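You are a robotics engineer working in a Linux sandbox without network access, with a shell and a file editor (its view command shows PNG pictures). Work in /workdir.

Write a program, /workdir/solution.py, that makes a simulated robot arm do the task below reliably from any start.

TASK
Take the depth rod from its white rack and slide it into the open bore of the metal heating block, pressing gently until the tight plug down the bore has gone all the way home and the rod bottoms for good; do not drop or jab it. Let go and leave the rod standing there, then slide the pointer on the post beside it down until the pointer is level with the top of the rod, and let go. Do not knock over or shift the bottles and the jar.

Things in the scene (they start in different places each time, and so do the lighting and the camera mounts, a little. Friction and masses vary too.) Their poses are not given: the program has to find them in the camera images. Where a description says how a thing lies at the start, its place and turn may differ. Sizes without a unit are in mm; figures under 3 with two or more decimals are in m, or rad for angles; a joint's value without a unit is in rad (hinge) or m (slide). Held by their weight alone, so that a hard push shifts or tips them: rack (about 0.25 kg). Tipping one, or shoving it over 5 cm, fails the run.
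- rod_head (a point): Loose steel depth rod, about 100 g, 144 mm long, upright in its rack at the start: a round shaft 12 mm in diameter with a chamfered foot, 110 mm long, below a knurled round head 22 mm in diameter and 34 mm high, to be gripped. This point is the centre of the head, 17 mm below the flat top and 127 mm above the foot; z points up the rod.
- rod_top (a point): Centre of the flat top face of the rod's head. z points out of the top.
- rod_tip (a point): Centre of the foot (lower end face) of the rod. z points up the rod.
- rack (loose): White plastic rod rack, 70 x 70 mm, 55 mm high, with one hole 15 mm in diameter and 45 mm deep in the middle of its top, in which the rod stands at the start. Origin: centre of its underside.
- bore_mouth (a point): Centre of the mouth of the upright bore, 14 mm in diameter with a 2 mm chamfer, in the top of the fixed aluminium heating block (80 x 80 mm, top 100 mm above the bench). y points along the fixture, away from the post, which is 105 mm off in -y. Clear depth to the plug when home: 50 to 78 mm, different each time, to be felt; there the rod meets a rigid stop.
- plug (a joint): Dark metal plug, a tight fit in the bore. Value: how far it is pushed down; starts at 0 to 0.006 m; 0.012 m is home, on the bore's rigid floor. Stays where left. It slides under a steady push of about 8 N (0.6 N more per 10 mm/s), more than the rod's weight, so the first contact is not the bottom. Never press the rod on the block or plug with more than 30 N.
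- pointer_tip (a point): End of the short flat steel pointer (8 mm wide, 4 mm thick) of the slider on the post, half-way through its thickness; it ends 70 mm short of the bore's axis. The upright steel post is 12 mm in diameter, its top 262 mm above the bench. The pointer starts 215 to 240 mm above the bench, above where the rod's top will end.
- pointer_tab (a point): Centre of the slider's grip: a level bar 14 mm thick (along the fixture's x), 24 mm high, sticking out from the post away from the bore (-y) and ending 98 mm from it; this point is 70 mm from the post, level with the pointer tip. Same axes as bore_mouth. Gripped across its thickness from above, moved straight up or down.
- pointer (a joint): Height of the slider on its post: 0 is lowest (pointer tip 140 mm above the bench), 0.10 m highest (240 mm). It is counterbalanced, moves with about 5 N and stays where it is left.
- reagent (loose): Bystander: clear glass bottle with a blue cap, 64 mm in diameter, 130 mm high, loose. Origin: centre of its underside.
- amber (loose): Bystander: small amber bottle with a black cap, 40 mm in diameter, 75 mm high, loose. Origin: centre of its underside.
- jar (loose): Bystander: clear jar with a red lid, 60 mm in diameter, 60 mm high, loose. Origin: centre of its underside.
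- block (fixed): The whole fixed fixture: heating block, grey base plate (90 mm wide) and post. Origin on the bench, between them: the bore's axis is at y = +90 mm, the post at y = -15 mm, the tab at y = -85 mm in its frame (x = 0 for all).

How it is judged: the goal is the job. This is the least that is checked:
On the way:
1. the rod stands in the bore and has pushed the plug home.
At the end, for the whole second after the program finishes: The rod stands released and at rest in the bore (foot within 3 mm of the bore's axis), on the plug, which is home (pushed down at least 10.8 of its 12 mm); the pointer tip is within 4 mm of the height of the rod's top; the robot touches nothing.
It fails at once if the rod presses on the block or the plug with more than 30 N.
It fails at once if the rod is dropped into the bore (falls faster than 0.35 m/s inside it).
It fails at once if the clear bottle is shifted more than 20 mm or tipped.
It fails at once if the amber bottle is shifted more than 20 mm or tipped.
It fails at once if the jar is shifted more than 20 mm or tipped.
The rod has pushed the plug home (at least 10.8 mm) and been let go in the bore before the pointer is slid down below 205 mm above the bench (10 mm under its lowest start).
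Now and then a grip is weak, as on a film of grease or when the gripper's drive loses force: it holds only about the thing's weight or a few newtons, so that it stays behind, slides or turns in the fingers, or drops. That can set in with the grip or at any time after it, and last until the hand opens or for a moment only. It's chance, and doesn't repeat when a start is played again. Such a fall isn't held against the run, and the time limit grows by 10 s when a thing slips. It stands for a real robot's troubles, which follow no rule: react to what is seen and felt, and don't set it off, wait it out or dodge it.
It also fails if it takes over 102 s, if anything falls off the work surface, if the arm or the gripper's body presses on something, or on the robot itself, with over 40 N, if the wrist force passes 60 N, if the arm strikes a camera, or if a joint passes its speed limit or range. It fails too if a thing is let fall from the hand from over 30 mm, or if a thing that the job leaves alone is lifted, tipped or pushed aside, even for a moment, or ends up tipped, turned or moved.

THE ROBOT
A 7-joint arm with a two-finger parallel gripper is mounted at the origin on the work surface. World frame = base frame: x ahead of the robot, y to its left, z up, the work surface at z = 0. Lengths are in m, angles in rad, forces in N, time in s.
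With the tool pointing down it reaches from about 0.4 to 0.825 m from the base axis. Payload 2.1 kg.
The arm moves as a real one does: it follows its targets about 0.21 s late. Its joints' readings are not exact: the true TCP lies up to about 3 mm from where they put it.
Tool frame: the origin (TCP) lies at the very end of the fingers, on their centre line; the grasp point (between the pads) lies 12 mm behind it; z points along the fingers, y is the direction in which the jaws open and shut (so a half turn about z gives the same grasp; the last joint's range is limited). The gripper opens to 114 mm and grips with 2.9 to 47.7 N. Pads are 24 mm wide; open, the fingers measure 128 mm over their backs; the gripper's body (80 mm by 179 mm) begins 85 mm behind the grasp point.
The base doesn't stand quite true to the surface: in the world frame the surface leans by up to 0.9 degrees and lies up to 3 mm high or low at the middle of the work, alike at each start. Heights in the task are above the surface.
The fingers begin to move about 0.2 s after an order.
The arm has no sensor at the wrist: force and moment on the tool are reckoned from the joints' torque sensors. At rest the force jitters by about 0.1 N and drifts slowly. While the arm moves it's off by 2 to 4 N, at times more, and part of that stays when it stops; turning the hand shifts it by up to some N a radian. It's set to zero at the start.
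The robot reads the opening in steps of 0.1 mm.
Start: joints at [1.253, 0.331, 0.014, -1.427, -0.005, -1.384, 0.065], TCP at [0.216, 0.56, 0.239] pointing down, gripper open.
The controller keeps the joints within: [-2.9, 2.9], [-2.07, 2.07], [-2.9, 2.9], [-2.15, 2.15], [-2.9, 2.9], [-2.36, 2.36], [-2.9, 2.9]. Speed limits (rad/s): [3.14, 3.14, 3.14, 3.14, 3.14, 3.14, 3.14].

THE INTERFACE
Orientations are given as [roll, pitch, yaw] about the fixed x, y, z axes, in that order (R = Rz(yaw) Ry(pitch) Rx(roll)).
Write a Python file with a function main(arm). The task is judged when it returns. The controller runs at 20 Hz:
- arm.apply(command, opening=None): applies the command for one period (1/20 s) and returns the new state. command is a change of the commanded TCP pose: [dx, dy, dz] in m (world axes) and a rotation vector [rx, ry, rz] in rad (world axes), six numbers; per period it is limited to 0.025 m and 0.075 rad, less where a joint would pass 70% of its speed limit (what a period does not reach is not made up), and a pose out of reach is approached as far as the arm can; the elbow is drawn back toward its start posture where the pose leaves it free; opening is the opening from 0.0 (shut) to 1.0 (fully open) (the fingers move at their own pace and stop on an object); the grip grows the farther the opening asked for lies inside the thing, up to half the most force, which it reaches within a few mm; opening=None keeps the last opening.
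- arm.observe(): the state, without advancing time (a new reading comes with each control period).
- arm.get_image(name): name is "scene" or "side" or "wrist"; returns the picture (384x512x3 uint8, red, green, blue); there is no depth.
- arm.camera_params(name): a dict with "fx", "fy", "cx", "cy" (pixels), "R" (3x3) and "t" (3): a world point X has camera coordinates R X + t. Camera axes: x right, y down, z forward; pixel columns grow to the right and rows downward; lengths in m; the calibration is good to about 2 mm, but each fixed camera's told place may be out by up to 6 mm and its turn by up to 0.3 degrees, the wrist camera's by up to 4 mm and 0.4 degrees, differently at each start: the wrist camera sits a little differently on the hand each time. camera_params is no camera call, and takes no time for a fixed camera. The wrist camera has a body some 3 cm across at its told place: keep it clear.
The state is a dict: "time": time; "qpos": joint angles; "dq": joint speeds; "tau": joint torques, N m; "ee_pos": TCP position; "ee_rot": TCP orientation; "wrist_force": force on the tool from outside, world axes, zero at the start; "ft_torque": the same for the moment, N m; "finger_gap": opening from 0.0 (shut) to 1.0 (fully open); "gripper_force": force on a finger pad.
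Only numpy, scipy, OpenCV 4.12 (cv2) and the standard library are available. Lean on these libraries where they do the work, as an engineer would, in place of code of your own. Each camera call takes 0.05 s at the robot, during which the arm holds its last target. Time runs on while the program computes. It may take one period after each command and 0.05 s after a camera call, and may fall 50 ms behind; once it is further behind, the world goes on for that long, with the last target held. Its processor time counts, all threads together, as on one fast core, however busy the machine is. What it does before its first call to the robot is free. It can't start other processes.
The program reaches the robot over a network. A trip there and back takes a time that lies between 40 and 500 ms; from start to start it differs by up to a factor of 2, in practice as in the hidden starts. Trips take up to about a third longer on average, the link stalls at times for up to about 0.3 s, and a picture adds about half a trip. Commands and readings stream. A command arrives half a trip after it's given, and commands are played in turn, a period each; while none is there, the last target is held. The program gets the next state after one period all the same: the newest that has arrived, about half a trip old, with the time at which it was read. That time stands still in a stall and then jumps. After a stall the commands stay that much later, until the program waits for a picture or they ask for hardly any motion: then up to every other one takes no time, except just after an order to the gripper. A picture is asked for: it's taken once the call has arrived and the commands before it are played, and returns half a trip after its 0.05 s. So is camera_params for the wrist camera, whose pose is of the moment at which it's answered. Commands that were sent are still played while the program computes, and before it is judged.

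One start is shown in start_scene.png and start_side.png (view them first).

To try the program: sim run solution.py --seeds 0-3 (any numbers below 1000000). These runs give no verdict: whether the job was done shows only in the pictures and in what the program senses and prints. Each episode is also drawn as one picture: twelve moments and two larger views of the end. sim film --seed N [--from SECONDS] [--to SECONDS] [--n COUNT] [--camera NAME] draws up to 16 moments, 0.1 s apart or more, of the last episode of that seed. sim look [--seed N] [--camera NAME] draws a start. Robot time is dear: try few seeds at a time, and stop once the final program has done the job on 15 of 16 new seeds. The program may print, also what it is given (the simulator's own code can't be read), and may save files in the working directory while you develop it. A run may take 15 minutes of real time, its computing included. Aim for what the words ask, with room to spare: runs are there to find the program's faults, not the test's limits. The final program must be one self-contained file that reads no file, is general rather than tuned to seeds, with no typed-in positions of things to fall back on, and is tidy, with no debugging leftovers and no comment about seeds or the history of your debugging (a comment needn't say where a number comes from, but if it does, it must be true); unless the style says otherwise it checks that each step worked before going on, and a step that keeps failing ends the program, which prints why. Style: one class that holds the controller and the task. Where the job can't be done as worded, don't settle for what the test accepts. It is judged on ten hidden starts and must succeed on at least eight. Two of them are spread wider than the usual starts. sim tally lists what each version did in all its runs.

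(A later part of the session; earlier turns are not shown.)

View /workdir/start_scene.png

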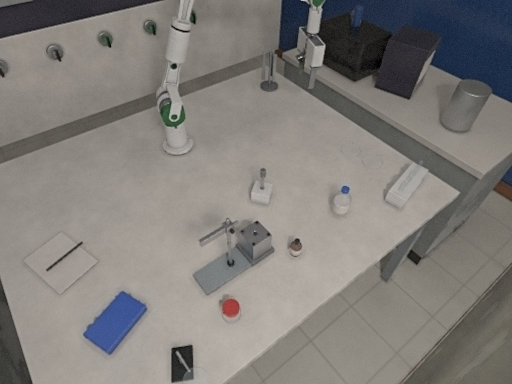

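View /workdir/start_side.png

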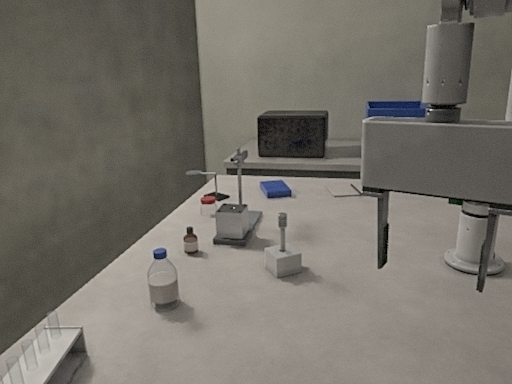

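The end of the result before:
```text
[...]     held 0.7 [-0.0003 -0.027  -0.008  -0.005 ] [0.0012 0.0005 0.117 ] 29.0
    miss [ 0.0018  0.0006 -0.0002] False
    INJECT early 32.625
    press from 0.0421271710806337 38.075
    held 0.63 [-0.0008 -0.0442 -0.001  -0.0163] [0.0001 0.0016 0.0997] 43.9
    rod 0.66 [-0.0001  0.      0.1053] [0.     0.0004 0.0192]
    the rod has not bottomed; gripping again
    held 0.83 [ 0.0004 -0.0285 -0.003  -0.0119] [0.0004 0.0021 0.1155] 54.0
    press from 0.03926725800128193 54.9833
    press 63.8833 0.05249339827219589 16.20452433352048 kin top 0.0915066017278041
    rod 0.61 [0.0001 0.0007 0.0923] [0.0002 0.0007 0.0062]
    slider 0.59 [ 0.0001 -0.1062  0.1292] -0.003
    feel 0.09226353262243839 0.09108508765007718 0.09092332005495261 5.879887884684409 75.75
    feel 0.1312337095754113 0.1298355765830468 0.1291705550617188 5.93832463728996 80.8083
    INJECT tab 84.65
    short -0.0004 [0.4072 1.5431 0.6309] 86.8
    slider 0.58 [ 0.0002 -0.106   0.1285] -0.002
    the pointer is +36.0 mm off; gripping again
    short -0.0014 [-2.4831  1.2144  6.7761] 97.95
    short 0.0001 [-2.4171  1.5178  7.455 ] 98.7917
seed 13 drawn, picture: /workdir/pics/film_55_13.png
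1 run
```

```bash
cd /workdir; grep -v '#DBG' src.py > solution.py; cat solution.py; awk 'length>110' solution.py | wc -l
```

```text
"""Seat the depth rod in the heating block, then set the pointer level with its top."""
from itertools import product
from types import SimpleNamespace

import cv2
import numpy as np
from scipy.ndimage import gaussian_filter1d
from scipy.optimize import least_squares
from scipy.signal import detrend
from scipy.spatial.transform import Rotation

X, Y, Z = np.eye(3)
PERIOD = 0.05

# Hand.
MAX_GAP = 0.114
PAD_DEPTH = 0.012           # grasp point behind the TCP

# Rod; depths are below its top.
ROD_LENGTH, HEAD_LENGTH = 0.144, 0.034
HEAD_RADIUS, RIM_RADIUS, SHAFT_RADIUS = 0.011, 0.0106, 0.006
RING_DEPTHS = 0.0075 + 0.005 * np.arange(5)
RACKED_TOP = 0.154

# Fixture, in a frame at the bore's mouth with y pointing away from the post.
BLOCK_HEIGHT = 0.100
SCREWS = 0.031 * np.array([[-1, -1, 0], [1, -1, 0], [1, 1, 0], [-1, 1, 0]])
SCREW_HEIGHT, SCREW_RADIUS = 0.001, 0.005
POST_Y, TAB_Y, TAB_WIDTH = -0.105, -0.175, 0.014
POINTER_Y, POINTER_TOP = -0.072, 0.002      # where the pointer is felt; its top above its middle
# Upper faces of the slider: half width, y from, y to, height above the pointer's middle.
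SLIDER_FACES = ((0.0063, -0.2025, -0.119, 0.012), (0.013, -0.118, -0.092, 0.014),
                (0.0038, -0.088, -0.070, 0.002))
BORE_DEPTHS, PLUG_TRAVEL = (0.050, 0.078), 0.012

# Task settings.
WORK_AREA, AREA_STEP = ((0.3, -0.35), (0.85, 0.55)), 0.002    # searched in the fixed cameras
GRIP_DEPTH = HEAD_LENGTH / 2 + PAD_DEPTH    # TCP below the rod's top
CLEAR = 0.19                # TCP above the mouth when passing over the post
CARRY = 0.045               # rod's foot above the mouth when carried; clears the bottles
AIM = 0.022                 # the same when aimed: the camera sees it bright against the bore
HOVER = 0.004               # the same when it starts to feel its way in
TOUCH_FORCE = 5.0           # on the rod: it has met something
HOME_FORCE = 14.5           # on the rod: far more than the sliding plug can bear
MAX_LEAD = 0.025            # the hand lagging its target by this much is blocked
FIRM_GRIP = 15.0            # on a pad
MIN_MATCH = 0.3             # least score at which an outline counts as seen
TRIES = 3
# Places (x, y, z, turn of the hand) from which the fixture is viewed; the last two are spares.
FIXTURE_VIEWS = ((0.0, -0.05, 0.25, 0), (0.0, -0.05, 0.21, -1.3), (0.04, -0.09, CLEAR, 0),
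                 (-0.08, -0.08, 0.22, 0), (0.0, -0.03, 0.23, -1.0))


class DepthRodTask:
    def __init__(self, arm):
        self.arm = arm
        self.state = arm.observe()
        self.R, self.p = self.hand_pose()   # commanded pose of the TCP
        self.lens = None                    # wrist camera: K, and its R and p in the tool frame
        self.area = self.level_grid(*WORK_AREA, AREA_STEP)
        self.bore = self.axes = None        # mouth of the bore, and the fixture's axes

    # ------------------------------------------------------------------- motion

    def hand_pose(self):
        return Rotation.from_euler("xyz", self.state["ee_rot"]).as_matrix(), np.array(self.state["ee_pos"])

    def gap(self):
        return self.state["finger_gap"] * MAX_GAP

    def step(self, shift=(0, 0, 0), turn=(0, 0, 0), gap=None):
        self.p = self.p + shift
        self.R = Rotation.from_rotvec(turn).as_matrix() @ self.R
        self.state = self.arm.apply(np.r_[shift, turn], None if gap is None else gap / MAX_GAP)

    def hold(self, seconds):
        for _ in range(round(seconds / PERIOD)):
            self.step()

    def move(self, p, R=None, speed=0.45, accel=1.2, gap=None):
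        """Smooth straight move of the commanded pose, at the given peak speed at most."""
        shift = p - self.p
        turn = np.zeros(3) if R is None else Rotation.from_matrix(R @ self.R.T).as_rotvec()
        length = np.linalg.norm(shift)
        seconds = max(1.9 * length / speed, np.sqrt(6 * length / accel), 1.4 * np.linalg.norm(turn), 0.2)
        u = np.linspace(0, 1, int(np.ceil(seconds / PERIOD)) + 1)
        for part in np.diff(u ** 3 * (10 - 15 * u + 6 * u * u)):
            self.step(part * shift, part * turn, gap)

    def settle(self):
        """Wait until the readings show that the arm has finished its move."""
        self.hold(0.6)
        for _ in range(25):
            time = self.state["time"]
            self.step()
            if self.state["time"] > time and np.abs(self.state["dq"]).max() < 0.015:
                break

    def set_gap(self, gap):
        """Order an opening and wait for the fingers to reach it or to stop on something."""
        self.step(gap=gap)
        for _ in range(50):
            self.step()
            if abs(self.gap() - gap) < 0.002 or (gap == 0 and self.state["gripper_force"] > 1):
                break
        self.hold(0.15)

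    def push(self):
        """Reading of the force on the tool along the bore, upward."""
        return float(np.dot(self.state["wrist_force"], self.up))

    def lead(self):
        """How far the commanded pose is below the hand's."""
        return float((self.hand_pose()[1] - self.p) @ self.up)

    def rise_clear(self):
        if self.height(self.p) < CLEAR - 0.005:
            self.move(self.p + (CLEAR - self.height(self.p)) * self.up)

    @staticmethod
    def swing(source, target):
        """Shortest rotation that turns one direction into another."""
        return Rotation.align_vectors([target], [source])[0].as_matrix()

    @property
    def up(self):
        return self.axes[:, 2]

    def facing(self, angle=0.0):
        """Hand pointing down the bore; at angle 0 its jaws shut along the fixture's x."""
        return self.axes @ self.turn(angle) @ np.array([Y, X, -Z])

    def at(self, x, y, z):
        """World position of a point of the fixture's frame."""
        return self.bore + self.axes @ (x, y, z)

    # ------------------------------------------------------------------ cameras

    @staticmethod
    def make_view(image):
        """A picture's log brightness, and a mask that leaves out coloured things: the metal is grey."""
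        smooth = cv2.blur(image, (3, 3)).astype(np.float32)
        coloured = np.ptp(smooth, axis=2) > 0.3 * smooth.max(axis=2) + 8
        return SimpleNamespace(log=np.log(image.mean(axis=2, dtype=np.float32) + 8),
                               clear=1 - cv2.dilate(coloured.astype(np.float32), np.ones((5, 5))))

    def told_camera(self, name):
        """A camera's matrix K and its pose R, p (camera to world)."""
        c = self.arm.camera_params(name)
        R = np.asarray(c["R"]).T
        return np.array([[c["fx"], 0, c["cx"]], [0, c["fy"], c["cy"]], [0, 0, 1]]), R, -R @ c["t"]

    def fixed_view(self, name):
        view = self.make_view(self.arm.get_image(name))
        view.K, view.R, view.p = self.told_camera(name)
        return view

    def look(self):
        """Let the arm settle and take a wrist picture."""
        self.hold(0.7)
        for _ in range(3):
            image = self.arm.get_image("wrist")
            self.state = self.arm.observe()
            if np.abs(self.state["dq"]).max() < 0.02:
                break
        if self.lens is None:
            K, R, p = self.told_camera("wrist")
            self.state = self.arm.observe()
            # The readings at the start are a few mm off the controller's target; now they agree.
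            self.R, self.p = self.hand_pose()
            self.lens = K, self.R.T @ R, self.R.T @ (p - self.p)
        view = self.make_view(image)
        view.hand = self.hand_pose()
        self.place_camera(view, self.lens)
        for side in (-1, 1):
            finger = product((-0.012, 0.012), side * (self.gap() / 2 + np.array([0.001, 0.009])), (-0.09, 0))
            pixels = self.project(view, np.array(list(finger)) @ view.hand[0].T + view.hand[1])
            cv2.fillConvexPoly(view.clear, cv2.convexHull(pixels.astype(np.int32)), 0)
        return view

    @staticmethod
    def place_camera(view, lens):
        (R, p), (view.K, mount_R, mount_p) = view.hand, lens
        view.R, view.p = R @ mount_R, p + R @ mount_p

    @staticmethod
    def project(view, points):
        q = (points - view.p) @ (view.R @ view.K.T)
        return q[..., :2] / q[..., 2:]

    @staticmethod
    def sample(image, pixels):
        flat = pixels.reshape(-1, pixels.shape[-2], 2).astype(np.float32)
        values = cv2.remap(image, flat, None, cv2.INTER_LINEAR)
        return values.reshape(pixels.shape[:-1] + image.shape[2:])

    @staticmethod
    def level_grid(low, high, step):
        """Points (rows along y, columns along x) of a level rectangle at z = 0."""
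        x, y = np.meshgrid(np.arange(low[0], high[0], step), np.arange(low[1], high[1], step))
        return np.dstack([x, y, np.zeros_like(x)])

    @staticmethod
    def shifted(image, offset):
        """The image read at an offset in pixels."""
        M = np.float32([[1, 0, -offset[0]], [0, 1, -offset[1]]])
        return cv2.warpAffine(image, M, image.shape[::-1], borderMode=cv2.BORDER_REPLICATE)

    @staticmethod
    def turn(yaw):
        return Rotation.from_euler("z", yaw).as_matrix()

    def dark_spots(self, image, radius):
        """How much darker each pixel is than everything on a circle round it."""
        ring = [self.shifted(image, radius * self.turn(a)[:, 0]) for a in np.arange(8) * np.pi / 4]
        return np.min(ring, axis=0) - image

    @staticmethod
    def peaks(score, count, spacing):
        score, found = score.copy(), []
        for _ in range(count):
            row, col = np.unravel_index(score.argmax(), score.shape)
            found.append((row, col))
            cv2.circle(score, (int(col), int(row)), spacing, float(score.min()), -1)
        return found

    # ------------------------------------------------------------ rough search

    def plan(self, view, image, z):
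        """A picture (or a map drawn over it) resampled on the work area at height z."""
        return self.sample(image, self.project(view, self.area + z * Z))

    def uprights(self, view, width):
        """Function of some heights: map of where a dark upright, under width pixels wide, spans them."""
        smooth = cv2.GaussianBlur(view.log, (0, 0), 0.7)
        thin = np.minimum(cv2.morphologyEx(smooth, cv2.MORPH_BLACKHAT, np.ones((1, width))), 0.3) * view.clear
        return lambda *heights: np.mean([self.plan(view, thin, z) for z in heights], axis=0)

    def guess_fixture(self, scene):
        """Likeliest mouths and yaws: five dark spots on the block, with post and base plate beside it."""
        spots = self.dark_spots(self.plan(scene, scene.log, BLOCK_HEIGHT), 0.008 / AREA_STEP)
        spots = np.clip(cv2.dilate(spots, np.ones((3, 3))), 0, 0.35)
        bench = self.plan(scene, scene.log, 0.01)
        plate = np.clip(cv2.blur(np.median(bench) - bench, (15, 15)), 0, 0.35)
        post = 2 * cv2.dilate(self.uprights(scene, 11)(*np.arange(0.06, 0.2, 0.02)), np.ones((5, 5)))
        parts = [(spots, s) for s in SCREWS] + [(post, POST_Y * Y), (plate, TAB_Y * Y)]
        yaws = np.radians(np.arange(-180, 180, 4))
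        score = np.array([spots + sum(self.shifted(m, self.turn(a) @ at / AREA_STEP) for m, at in parts)
                          for a in yaws])
        return [(self.area[row, col] + BLOCK_HEIGHT * Z, yaws[score[:, row, col].argmax()])
                for row, col in self.peaks(score.max(axis=0), TRIES, 15)]

    def guess_rod(self, scene, side):
        """Likeliest places of the racked rod's top: a dark upright of its height, off the fixture."""
        def likeness(dark):
            return (np.sqrt(dark(0.065, 0.08, 0.095, 0.11) * dark(0.125, 0.135, 0.145))
                    - 0.5 * dark(0.175, 0.19, 0.205) - 0.5 * dark(0.0, 0.015, 0.03))

        score = (likeness(self.uprights(scene, 11))
                 + 0.5 * cv2.dilate(likeness(self.uprights(side, 17)), np.ones((7, 7))))
        local = (self.area - self.bore) @ self.axes
        score[(abs(local[..., 0]) < 0.09) & (abs(local[..., 1] + 0.09) < 0.165)] = -1
        score[abs(np.linalg.norm(self.area, axis=2) - 0.6) > 0.23] = -1    # out of reach
        return [self.area[at] + RACKED_TOP * Z for at in self.peaks(score, TRIES, 20)]

    # ------------------------------------------------------------------ screws

    def find_screws(self, view, bore, yaw, reach):
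        """Pixels of the block's four screw heads, by index, for those that show clearly."""
        step, level = 0.001, (bore[2] + SCREW_HEIGHT) * Z
        grid = self.level_grid(bore - reach - 0.06, bore + reach + 0.06, step) + level
        top = cv2.GaussianBlur(self.sample(view.log, self.project(view, grid)), (0, 0), 0.9)
        spots = self.dark_spots(top, 0.0072 / step)
        loose = np.clip(cv2.dilate(spots, np.ones((3, 3))), 0, 0.35)
        yaws = yaw + np.radians(np.arange(-10, 11, 2))
        score = np.array([sum(self.shifted(loose, self.turn(a) @ s / step) for s in SCREWS)
                          for a in yaws])
        score[:, np.linalg.norm((grid - bore)[..., :2], axis=2) > reach] = 0
        k, row, col = np.unravel_index(score.argmax(), score.shape)
        rays = np.array([self.turn(a)[:, 0] for a in np.arange(24) * np.pi / 12])
        radii = np.arange(0.0025, 0.0075, 0.0001)
        found = {}
        for i, screw in enumerate(SCREWS):
            centre = grid[row, col] + self.turn(yaws[k]) @ screw
            for _ in range(3):
                profiles = self.sample(view.log, self.project(view, centre + rays[:, None] * radii[:, None]))
                rise = gaussian_filter1d(profiles, 4, axis=1, order=1, mode="nearest")
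                rim = radii[rise.argmax(axis=1)]
                circle = least_squares(lambda c: rays[:, :2] @ c[:2] + c[2] - rim, [0, 0, SCREW_RADIUS],
                                       loss="cauchy", f_scale=0.0002, x_scale=1e-3)
                centre = centre + np.r_[circle.x[:2], 0]
            sharp = (abs(circle.fun) < 0.0005) & (rise.max(axis=1) > 0.006)
            if sharp.mean() > 0.7 and abs(circle.x[2] - SCREW_RADIUS) < 0.0008:
                found[i] = self.project(view, centre)
        return found

    # ------------------------------------------------------------ outline fits

    @staticmethod
    def edge_field(view, blur):
        """Structure tensor of the picture, less what is masked."""
        smooth = cv2.GaussianBlur(view.log, (0, 0), 0.6)
        gx, gy = (cv2.Sobel(smooth, cv2.CV_32F, *d, scale=0.125) * view.clear for d in ((1, 0), (0, 1)))
        return cv2.GaussianBlur(np.dstack([gx * gx, gx * gy, gy * gy]), (0, 0), blur)

    def edge_score(self, view, field, points, tangents):
        """For each point of an outline, 0..1: how clearly the picture has an edge along it."""
        pixels = self.project(view, points)
        t = self.project(view, points + 1e-4 * tangents) - pixels
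        tx, ty = np.moveaxis(t / np.linalg.norm(t, axis=-1, keepdims=True), -1, 0)
        xx, xy, yy = np.moveaxis(self.sample(field, pixels), -1, 0)
        along = np.abs(xx * tx * tx + 2 * xy * tx * ty + yy * ty * ty)
< truncated lines 313-456 >
... np.median(offsets, axis=0) if len(offsets) >= 2 else np.zeros(3)

    def stereo_views(self):
        """Two pictures of rod and slider, from either side, both registered on the block."""
        self.rise_clear()
        views = [self.look_from(x, -0.09, CLEAR, gap=0.0) for x in (-0.13, 0.09)]
        for view in views:
            view.p = view.p - self.drift(view)
        return views

    def locate_fixture(self, guesses):
        """Measure the fixture's pose from close by; the post shows how it leans."""
        told = None
        for self.bore, yaw in guesses:
            self.axes, views = self.turn(yaw), []
            for place in FIXTURE_VIEWS:
                view = self.look_from(*place)
                told = told or self.lens
                view.screws = self.find_screws(view, self.bore, self.yaw(), 0.035)
                if len(view.screws) < 3:
                    if not views and len(view.screws) < 2:
                        break
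                    continue
                views.append(view)
                if self.calibrate(views, told) < 0.5 and len(views) >= 3:
                    post = self.locate_slider(views) - self.at(0, POST_Y, 0)
                    self.axes = self.swing(self.up, post) @ self.axes
                    return
        raise RuntimeError("the block's screws cannot be made out")

    def locate_slider(self, views):
        """Point of the post's axis that is level with the pointer."""
        post, yaw = self.at(0, POST_Y, 0.09), self.yaw()
        found, match = self.fit(
            views, lambda v, f, rows: self.slider_score(v, f, rows[:, :3], rows[:, 3]),
            [self.span(post[0], 0.003, 0.0015), self.span(post[1], 0.003, 0.0015),
             self.span(post[2], 0.056, 0.002), [yaw]], [0.001, 0.001, 0.002, 0.008])
        if match < MIN_MATCH:
            raise RuntimeError("the slider cannot be made out")
        return found[:3]

    def locate_standing_rod(self, views, guess, reach, rise):
        """Top of an upright rod within reach (sideways) and rise (in height) of a guess, or None."""
        found, match = self.fit(
            views, lambda v, f, rows: self.rod_score(v, f, rows, np.tile(self.up, (len(rows), 1)), 0.03),
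            [self.span(guess[0], reach, 0.0015), self.span(guess[1], reach, 0.0015),
             self.span(guess[2], rise, 0.002)], [0.001, 0.001, 0.002 if rise else 0])
        return found if match > MIN_MATCH else None

    def is_ringed(self, view, top):
        """Whether the upright under top has the head's dark rings, which no bottle cap has."""
        front = self.turn(np.arctan2(*(view.p - top)[1::-1]))[:, 0]
        columns = np.array([HEAD_RADIUS * self.turn(a) @ front for a in np.linspace(-0.7, 0.7, 9)])
        depths = np.arange(RING_DEPTHS[0], RING_DEPTHS[-1], 0.0005)
        shades = self.sample(view.log, self.project(view, top + columns[:, None] - np.outer(depths, self.up)))
        wave = np.exp(2j * np.pi * depths / (RING_DEPTHS[1] - RING_DEPTHS[0]))
        return abs(np.mean(detrend(shades) * wave)) > 0.01

    def locate_held_rod(self, view, foot_in_sight=False):
        """Foot and axis, in the tool frame, of the rod between the fingers.

        One picture cannot tell a shift across the pads from a slide along them; the head was
        gripped on the pads' centre line, so its x is taken as zero.
        """
        R, p = view.hand
        shaft = ROD_LENGTH - HEAD_LENGTH if foot_in_sight else 0.04

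        def pose(rows):
            axis = np.c_[rows[:, 2:], -np.ones(len(rows))]
            return np.c_[np.zeros(len(rows)), rows[:, :2]], axis / np.linalg.norm(axis, axis=1, keepdims=True)

        def score(v, f, rows):
            top, axis = pose(rows)
            return self.rod_score(v, f, top @ R.T + p, axis @ R.T, shaft) - 0.25 * np.abs(axis[:, 0])

        found, match = self.fit(
            [view], score,
            [self.span(0, 0.001, 0.001), self.span(-GRIP_DEPTH, 0.024, 0.001),
             self.span(0, 0.08 * foot_in_sight, 0.01), self.span(0, 0.015, 0.015)],
            [0.0005, 0.001, 0.008, 0.005])
        (top,), (axis,) = pose(found[None])
        return top - ROD_LENGTH * axis, axis

    # ------------------------------------------------------------------- the rod

    def holds(self, width=2 * HEAD_RADIUS):
        return abs(self.gap() - width) < 0.004

    def depth(self, foot):
        """How far the held rod's foot is below the mouth."""
        R, p = self.hand_pose()
        return -self.height(p + R @ foot)

    def descend(self, foot, speed, depth, force):
        """Lower the held rod until its foot is at depth; True if a force reading stopped it first."""
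        readings, time = [], None
        while self.depth(foot) < depth and self.holds():
            readings.append(self.push())
            if np.mean(readings[-2:]) > force:
                return True
            if self.lead() > MAX_LEAD:
                raise RuntimeError("the arm does not follow")
            # No new reading means a stalled link: do not push on blind.
            fresh, time = self.state["time"] != time, self.state["time"]
            self.step(-speed * PERIOD * fresh * self.up)
        return False

    def grip_rod(self, top):
        """Close the fingers on the head; returns the rod's foot and the force reading from just before."""
        self.move(top + 0.012 * self.up, self.facing(), gap=0.05)
        self.hold(0.3)
        self.move(top - GRIP_DEPTH * self.up, speed=0.1)
        foot, _ = self.locate_held_rod(self.look())
        zero = self.push()
        self.set_gap(0.0)
        return foot, zero

    def find_racked_rod(self, guesses):
        for guess in guesses:
            guess = guess + (RACKED_TOP - BLOCK_HEIGHT - self.height(guess)) * Z
            self.rise_clear()
            self.move(guess + (CLEAR - self.height(guess)) * Z, self.facing(), gap=0.08)
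            self.move(guess + 0.04 * Z)
            view = self.look()
            top = self.locate_standing_rod([view], guess, 0.027, 0)
            if top is not None and self.is_ringed(view, top):
                return top
        return None

    def take_rod(self, top):
        """Grip the rod and check, while its foot is still in the rack, that it comes along."""
        for _ in range(TRIES):
            before, zero = self.grip_rod(top)
            if self.holds():
                self.move(self.p + 0.02 * self.up, speed=0.08)
                foot, _ = self.locate_held_rod(self.look())
                if self.holds() and self.state["gripper_force"] > FIRM_GRIP and foot[2] < before[2] + 0.007:
                    return foot
                self.descend(foot, 0.008, ROD_LENGTH - self.height(top), zero + TOUCH_FORCE)
            print("the rod did not come along; gripping again")
            self.set_gap(0.08)
            self.move(top + 0.04 * self.up)
            top = self.locate_standing_rod([self.look()], top, 0.015, 0)
            if top is None:
                break
        raise RuntimeError("the rod cannot be taken from its rack")

    def carry_rod(self, foot):
        """Carry the rod over the bore; returns the wrist picture from there."""
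        hover = CARRY + foot[2]
        self.move(self.p + (hover - self.height(self.p)) * self.up, speed=0.25)
        self.move(self.at(0, 0, hover), self.facing(), speed=0.3)
        return self.look()

    def aim_rod(self, view):
        """Line the rod up with the bore by eye and lower it to just over the mouth; returns its foot."""
        for _ in range(TRIES + 2):
            foot, axis = self.locate_held_rod(view, foot_in_sight=True)
            R, p = view.hand
            miss = self.at(0, 0, AIM) + self.drift(view) - (p + R @ foot)
            near = np.linalg.norm(miss) < 0.01
            leans = near and np.linalg.norm(np.cross(R @ axis, self.up)) > 0.03
            if np.linalg.norm(miss) < 0.0035 and not leans:
                self.move(self.p + miss - (AIM - HOVER) * self.up, speed=0.05)
                return foot
            swing = self.swing(R @ axis, self.up) if leans else np.eye(3)
            self.move(self.p + miss + R @ foot - swing @ R @ foot, swing @ self.R, speed=0.1)
            view = self.look()
            if not self.holds():
                return foot
        raise RuntimeError("the rod cannot be lined up with the bore")

    def insert_rod(self, view):
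        """Feel the rod into the bore and down to the plug; returns its foot and the free force reading."""
        for _ in range(TRIES):
            foot = self.aim_rod(view)
            self.hold(0.6)
            zero = self.push()
            if not self.descend(foot, 0.004, 0.003, zero + TOUCH_FORCE + 1):
                self.descend(foot, 0.008, 0.025, zero + TOUCH_FORCE + 1)
                zero += np.clip(self.push() - zero, -2, 2)
                self.descend(foot, 0.008, BORE_DEPTHS[1], zero + TOUCH_FORCE)
                return foot, zero
            print("the rod caught on the mouth; aiming again")
            self.move(self.p + (AIM + self.lead() + self.depth(foot)) * self.up)
            view = self.look()
        raise RuntimeError("the rod does not enter the bore")

    def press_home(self, foot, zero):
        """Press slowly until the rod stands firm against well over the plug's sliding force.

        False if the hand travels on instead, because the rod slides in the fingers.
        """
        deepest = BORE_DEPTHS[1] + 0.008
        for _ in range(2 * TRIES):
            limit = min(self.depth(foot) + PLUG_TRAVEL + 0.004, deepest)
            if self.descend(foot, 0.0025, limit, zero + HOME_FORCE):
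                self.hold(1.0)
                if self.push() > zero + HOME_FORCE:
                    return True
            elif limit == deepest or not self.holds() or self.locate_held_rod(self.look())[0][2] < foot[2] - 0.004:
                return False
        return False

    def seat_rod(self, guesses):
        """Take the rod, push the plug home and let go. Returns the last pictures and the rod's top."""
        top, in_bore = self.find_racked_rod(guesses), False
        if top is None:
            raise RuntimeError("the rod is not to be seen in its rack")
        for _ in range(TRIES + 1):
            if in_bore:
                self.move(self.at(0, 0, CLEAR), gap=0.05)
                foot, zero = self.grip_rod(top)
            else:
                view = self.carry_rod(self.take_rod(top))
                if self.holds():
                    foot, zero = self.insert_rod(view)
                else:
                    print("the rod has dropped; looking for it")
                    top = self.find_racked_rod([top])
                    if top is not None:
                        continue
            home = self.holds() and self.press_home(foot, zero)
            if self.holds():
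                self.move(self.p + self.lead() * self.up)
                self.hold(0.2)
            self.set_gap(0.045)
            views = self.stereo_views()
            top, in_bore = self.locate_standing_rod(views, self.at(0, 0, 0.086), 0.006, 0.026), True
            if top is None:
                raise RuntimeError("the rod has been lost")
            if home and ROD_LENGTH - self.height(top) > BORE_DEPTHS[0] - 0.007:
                return views, top
            print("the rod has not bottomed; gripping again")
        raise RuntimeError("the plug cannot be pushed home")

    # --------------------------------------------------------------- the pointer

    def slide_pointer(self, slider, travel):
        """Grip the tab, move it up by travel (down if negative) and let go."""
        tab = slider + self.axes @ (0, TAB_Y - POST_Y, 0)
        self.rise_clear()
        self.move(tab + (CLEAR - self.height(tab)) * self.up, self.facing(), gap=0.045)
        self.move(tab + 0.02 * self.up, speed=0.25)
        self.move(tab - 0.01 * self.up, speed=0.1)
        self.hold(0.5)
        self.set_gap(0.0)
        if self.holds(TAB_WIDTH):
            goal = self.height(self.hand_pose()[1]) + travel
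            self.move(self.p + travel * self.up, speed=0.06)
            # The arm gives under the slider's drag: make up what it fell short.
            for _ in range(TRIES):
                self.settle()
                short = goal - self.height(self.hand_pose()[1])
                if abs(short) < 0.0006:
                    break
                self.move(self.p + np.clip(short, -0.004, 0.004) * self.up)
        self.set_gap(0.045)

    def feel(self, point):
        """Touch an upper face near point with the shut fingers; returns its height before and after."""
        over = max(self.height(self.p), self.height(point) + 0.02)
        self.move(self.p + (over - self.height(self.p)) * self.up, gap=0.0)
        self.move(point + (over - self.height(point)) * self.up, self.facing())
        self.move(point + 0.005 * self.up, speed=0.25)
        self.hold(0.2)
        time, zero = None, self.push()
        while self.state["gripper_force"] < 0.2 and self.push() < zero + 2 * TOUCH_FORCE:
            if self.height(self.p) < self.height(point) - 0.02:
                raise RuntimeError("nothing is felt where the camera saw it")
            fresh, time = self.state["time"] != time, self.state["time"]
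            self.step(-0.003 * PERIOD * fresh * self.up)
        first = self.height(self.hand_pose()[1])
        self.hold(0.7)
        return first, self.height(self.hand_pose()[1])

    def set_pointer(self, views, top):
        """Slide the pointer level with the rod's top; returns the error that remains.

        The difference in height is felt, which is more exact than seeing it; the cameras
        then check that the slider has really gone that far.
        """
        slider = self.locate_slider(views)
        level, _ = self.feel(top)
        blade = slider + self.axes @ (0, POINTER_Y - POST_Y, POINTER_TOP)
        before, after = np.array(self.feel(blade)) - POINTER_TOP
        goal = self.height(slider) + level - before
        error = after - level
        for _ in range(TRIES):
            self.slide_pointer(slider, -error)
            slider = self.locate_slider(self.stereo_views())
            error = self.height(slider) - goal
            if abs(error) < 0.0022:
                return error
            print(f"the pointer is {error * 1e3:+.1f} mm off; gripping again")
        raise RuntimeError("the pointer cannot be set")

    def run(self):
        scene, side = self.fixed_view("scene"), self.fixed_view("side")
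        self.locate_fixture(self.guess_fixture(scene))
        views, top = self.seat_rod(self.guess_rod(scene, side))
        error = self.set_pointer(views, top)
        print(f"done: rod {(ROD_LENGTH - self.height(top)) * 1e3:.1f} mm deep, "
              f"pointer {error * 1e3:+.1f} mm from its top")


def main(arm):
    try:
        DepthRodTask(arm).run()
    except RuntimeError as reason:
        print(f"stopped: {reason}")
1
```

```bash
cd /workdir; python3 - <<'E'
s=open('src.py').read()
def rep(a,b):
    global s
    assert s.count(a)==1,a
    s=s.replace(a,b)
rep('''        for self.bore, yaw in guesses:
            self.axes, views = self.turn(yaw), []''','''        for bore, yaw in guesses:
            self.bore, self.axes, views = bore, self.turn(yaw), []''')
rep('''            elif limit == deepest or not self.holds() or self.locate_held_rod(self.look())[0][2] < foot[2] - 0.004:
                return False
''','''            elif limit == deepest or not self.holds():
                return False
            elif self.locate_held_rod(self.look())[0][2] < foot[2] - 0.004:
                return False
''')
rep('''                    if not views and len(view.screws) < 2:
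                        break
''','''                    if not views and len(view.screws) < 2:
                        break   # no block here: on to the next guess
''')
open('src.py','w').write(s)
E
grep -v '#DBG' src.py > solution.py; sed -n 312,460p solution.py; sim run solution.py --seeds 100-103
```

```text
        along = np.abs(xx * tx * tx + 2 * xy * tx * ty + yy * ty * ty)
        strength = np.maximum(np.sqrt(np.abs(xx + yy - along)) - np.sqrt(along), 0)
        return strength / (strength + 0.04)

    def fit(self, views, score, axes, steps):
        """Maximise score(view, edge field, parameter rows): over a grid, then by pattern search."""
        def best(rows, fields):
            total = np.concatenate([np.mean([score(v, f, part) for v, f in zip(views, fields)], axis=0)
                                    for part in np.array_split(rows, len(rows) // 2000 + 1)])
            return rows[total.argmax()], total.max()

        found, _ = best(np.array(list(product(*axes))), [self.edge_field(v, 1.5) for v in views])
        fields = [self.edge_field(v, 0.7) for v in views]
        moves = np.array(list(product(*[(0, -s, s) if s else (0,) for s in steps])))
        for scale in (1, 0.5, 0.25, 0.125):
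            for _ in range(6):
                previous = found
                found, value = best(found + scale * moves, fields)
                if np.array_equal(found, previous):
                    break
        return found, value

    def rod_score(self, view, field, top, axis, shaft):
        """Match of rods (rows of top centres and axes) with a picture.

        shaft is the length of shaft in sight below the head.
        """
        eye = view.p - top
        front = eye - axis * np.sum(eye * axis, axis=1, keepdims=True)
        offset = np.linalg.norm(front, axis=1)
        front = front / offset[:, None]
        frame = np.stack([front, np.cross(axis, front), axis], axis=1)
        slope = np.mean(offset / np.abs(np.sum(eye * axis, axis=1)))

        def arc(radius, depth, start, end, count, back=0.0):
            a = np.linspace(start, end, count)
            return np.c_[radius * np.cos(a) - back, radius * np.sin(a), np.full(count, -depth),
                         -np.sin(a), np.cos(a), np.zeros(count)]

        def flanks(radius, start, end, count):
            c = min(radius / offset.mean(), 0.9)
            return np.array([[radius * c, s * radius * np.sqrt(1 - c * c), -d, 0, 0, 1]
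                             for s in (-1, 1) for d in np.linspace(start, end, count)])

        def bands(depths):
            return np.vstack([arc(HEAD_RADIUS, d, -0.8, 0.8, 4) for d in depths])

        def edges(model):
            points = top[:, None] + model[:, :3] @ frame
            return self.edge_score(view, field, points, model[:, 3:] @ frame).mean(axis=1)

        def shade(model):
            return self.sample(view.log, self.project(view, top[:, None] + model[:, :3] @ frame))

        def far_rim(radius):
            return arc(radius, 0.0005, 1.6, 2 * np.pi - 1.6, 14)

        # The far rim has plain ground outside it; the ringed band is darker than the strip above it.
        rings, between = shade(bands(RING_DEPTHS)), shade(bands(RING_DEPTHS - 0.0025))
        strip = shade(bands((0.002, 0.004))).mean(axis=1)
        face = np.vstack([arc(HEAD_RADIUS, 0, -0.8, 0.8, 4, back) for back in (0.003, 0.006, 0.009)])
        total = (2.5 * edges(far_rim(RIM_RADIUS)) - 1.5 * edges(far_rim(RIM_RADIUS + 0.0025))
                 + edges(flanks(HEAD_RADIUS, 0.003, HEAD_LENGTH - 0.005, 4))
                 + edges(bands(RING_DEPTHS)) - 0.7 * edges(face)
                 + 0.5 * np.tanh((between - rings) / 0.3).mean(axis=1)
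                 + 0.5 * np.tanh((strip - rings.mean(axis=1)) / 0.3))
        if shaft:
            hidden = min((HEAD_RADIUS - SHAFT_RADIUS) / slope, 0.8 * shaft)
            total += edges(flanks(SHAFT_RADIUS, HEAD_LENGTH + hidden, HEAD_LENGTH + shaft, 8))
        if shaft > 0.1:
            foot, inner, outer = (arc(SHAFT_RADIUS + d, ROD_LENGTH - 0.001, -1.2, 1.2, 7)
                                  for d in (0, -0.001, 0.001))
            bright = np.tanh(np.maximum(shade(inner) - shade(outer), 0) / 0.4)
            total += 0.4 * edges(foot) + 0.6 * bright.mean(axis=1)
        return total / 5

    def slider_score(self, view, field, place, yaw):
        """Match of sliders (rows of positions on the post's axis and of yaws) with a picture."""
        model = []
        for half, y0, y1, z in SLIDER_FACES:
            for s in (-1, 1):
                model += [[s * half, y - POST_Y, z, *Y] for y in np.arange(y0 + 0.002, y1, 0.005)]
            model += [[x, y - POST_Y, z, *X] for x in np.linspace(-half, half, 8)[1:-1] for y in (y0, y1)]
        model = np.array(model)
        frame = Rotation.from_euler("z", -yaw).as_matrix()
        points = place[:, None] + model[:, :3] @ frame
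        return self.edge_score(view, field, points, model[:, 3:] @ frame).mean(axis=1)

    # ---------------------------------------------------------------- measuring

    @staticmethod
    def span(centre, reach, step):
        return centre + np.arange(-reach, reach + step / 2, step)

    def calibrate(self, views, told):
        """Fit the block's pose and the wrist camera's mount to the screws seen from several sides.

        Each view's place is allowed a small error of its own. Returns the misfit in pixels.
        """
        K, R, p = told
        bore, axes = self.bore, self.axes
        spread = np.repeat([0.004, 0.01, 0.0025, 0.004, 0.0005], [1, 2, 3, 4, 3 * len(views)])

        def unpack(x):
            lens = (K @ np.diag([1 + x[12], 1 + x[12], 1]),
                    R @ Rotation.from_rotvec(x[9:12]).as_matrix(), p + x[6:9])
            return bore + x[:3], Rotation.from_rotvec(x[3:6]).as_matrix() @ axes, lens

        def errors(x):
            centre, frame, lens = unpack(x)
            screws = centre + (SCREWS + SCREW_HEIGHT * Z) @ frame.T
            misses = []
            for view, shift in zip(views, x[13:].reshape(-1, 3)):
                self.place_camera(view, lens)
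                misses += [self.project(view, screws[i] + shift) - pixel for i, pixel in view.screws.items()]
            prior = np.r_[centre[2] - BLOCK_HEIGHT, frame[:2, 2], x[6:]]
            return np.r_[np.ravel(misses) / 0.15, prior / spread]

        best = least_squares(errors, np.zeros(len(spread) + 3), x_scale=1e-3, loss="soft_l1", f_scale=2).x
        self.bore, self.axes, self.lens = unpack(best)
        return 0.15 * np.sqrt(np.mean(errors(best)[:-len(spread)] ** 2))

    def yaw(self):
        return np.arctan2(self.axes[1, 0], self.axes[0, 0])

    def height(self, point):
        """Height above the bore's mouth, along the fixture's axis."""
        return float((point - self.bore) @ self.up)

    def look_from(self, x, y, z, angle=0.0, gap=None):
        """Wrist picture from a place in the fixture's frame, or the nearest one in easy reach."""
        p = self.at(x, y, z)
        radius = np.linalg.norm(p[:2])
        p[:2] *= np.clip(radius, 0.37, 0.75) / radius
        self.move(p, self.facing(angle), gap=gap)
        return self.look()

    def drift(self, view):
        """How far the block appears, in this picture, from its calibrated place."""
        offsets = []
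        for i, pixel in self.find_screws(view, self.bore, self.yaw(), 0.006).items():
            screw = self.at(*SCREWS[i] + SCREW_HEIGHT * Z)
            ray = view.R @ np.linalg.solve(view.K, np.r_[pixel, 1])
            offsets.append(view.p + ray * ((screw - view.p) @ self.up) / (ray @ self.up) - screw)
        return np.median(offsets, axis=0) if len(offsets) >= 2 else np.zeros(3)

    def stereo_views(self):
        """Two pictures of rod and slider, from either side, both registered on the block."""
        self.rise_clear()
seed 100: ran (69.76 s, 1.7 s of it while the program computed)
  peaks (forces smoothed over 0.04 s; joint_speed as a share of its limit): {'wrist_N': 15.12, 'joint_speed': 0.43}
  printed:
    done: rod 57.5 mm deep, pointer +0.7 mm from its top
seed 101: ran (72.56 s, 1.77 s of it while the program computed)
  peaks (forces smoothed over 0.04 s; joint_speed as a share of its limit): {'wrist_N': 16.34, 'joint_speed': 0.4}
  printed:
    done: rod 56.7 mm deep, pointer +0.7 mm from its top
seed 102: ran (75.17 s, 1.74 s of it while the program computed)
  peaks (forces smoothed over 0.04 s; joint_speed as a share of its limit): {'wrist_N': 17.1, 'joint_speed': 0.41}
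  printed:
    done: rod 62.5 mm deep, pointer +0.9 mm from its top
seed 103: ran (73.73 s, 1.72 s of it while the program computed)
  peaks (forces smoothed over 0.04 s; joint_speed as a share of its limit): {'wrist_N': 17.38, 'joint_speed': 0.43}
  printed:
    done: rod 67.5 mm deep, pointer -0.4 mm from its top
seed 100 drawn, picture: /workdir/pics/film_59_100.png
seed 101 drawn, picture: /workdir/pics/film_59_101.png
seed 102 drawn, picture: /workdir/pics/film_59_102.png
seed 103 drawn, picture: /workdir/pics/film_59_103.png
4 run
```

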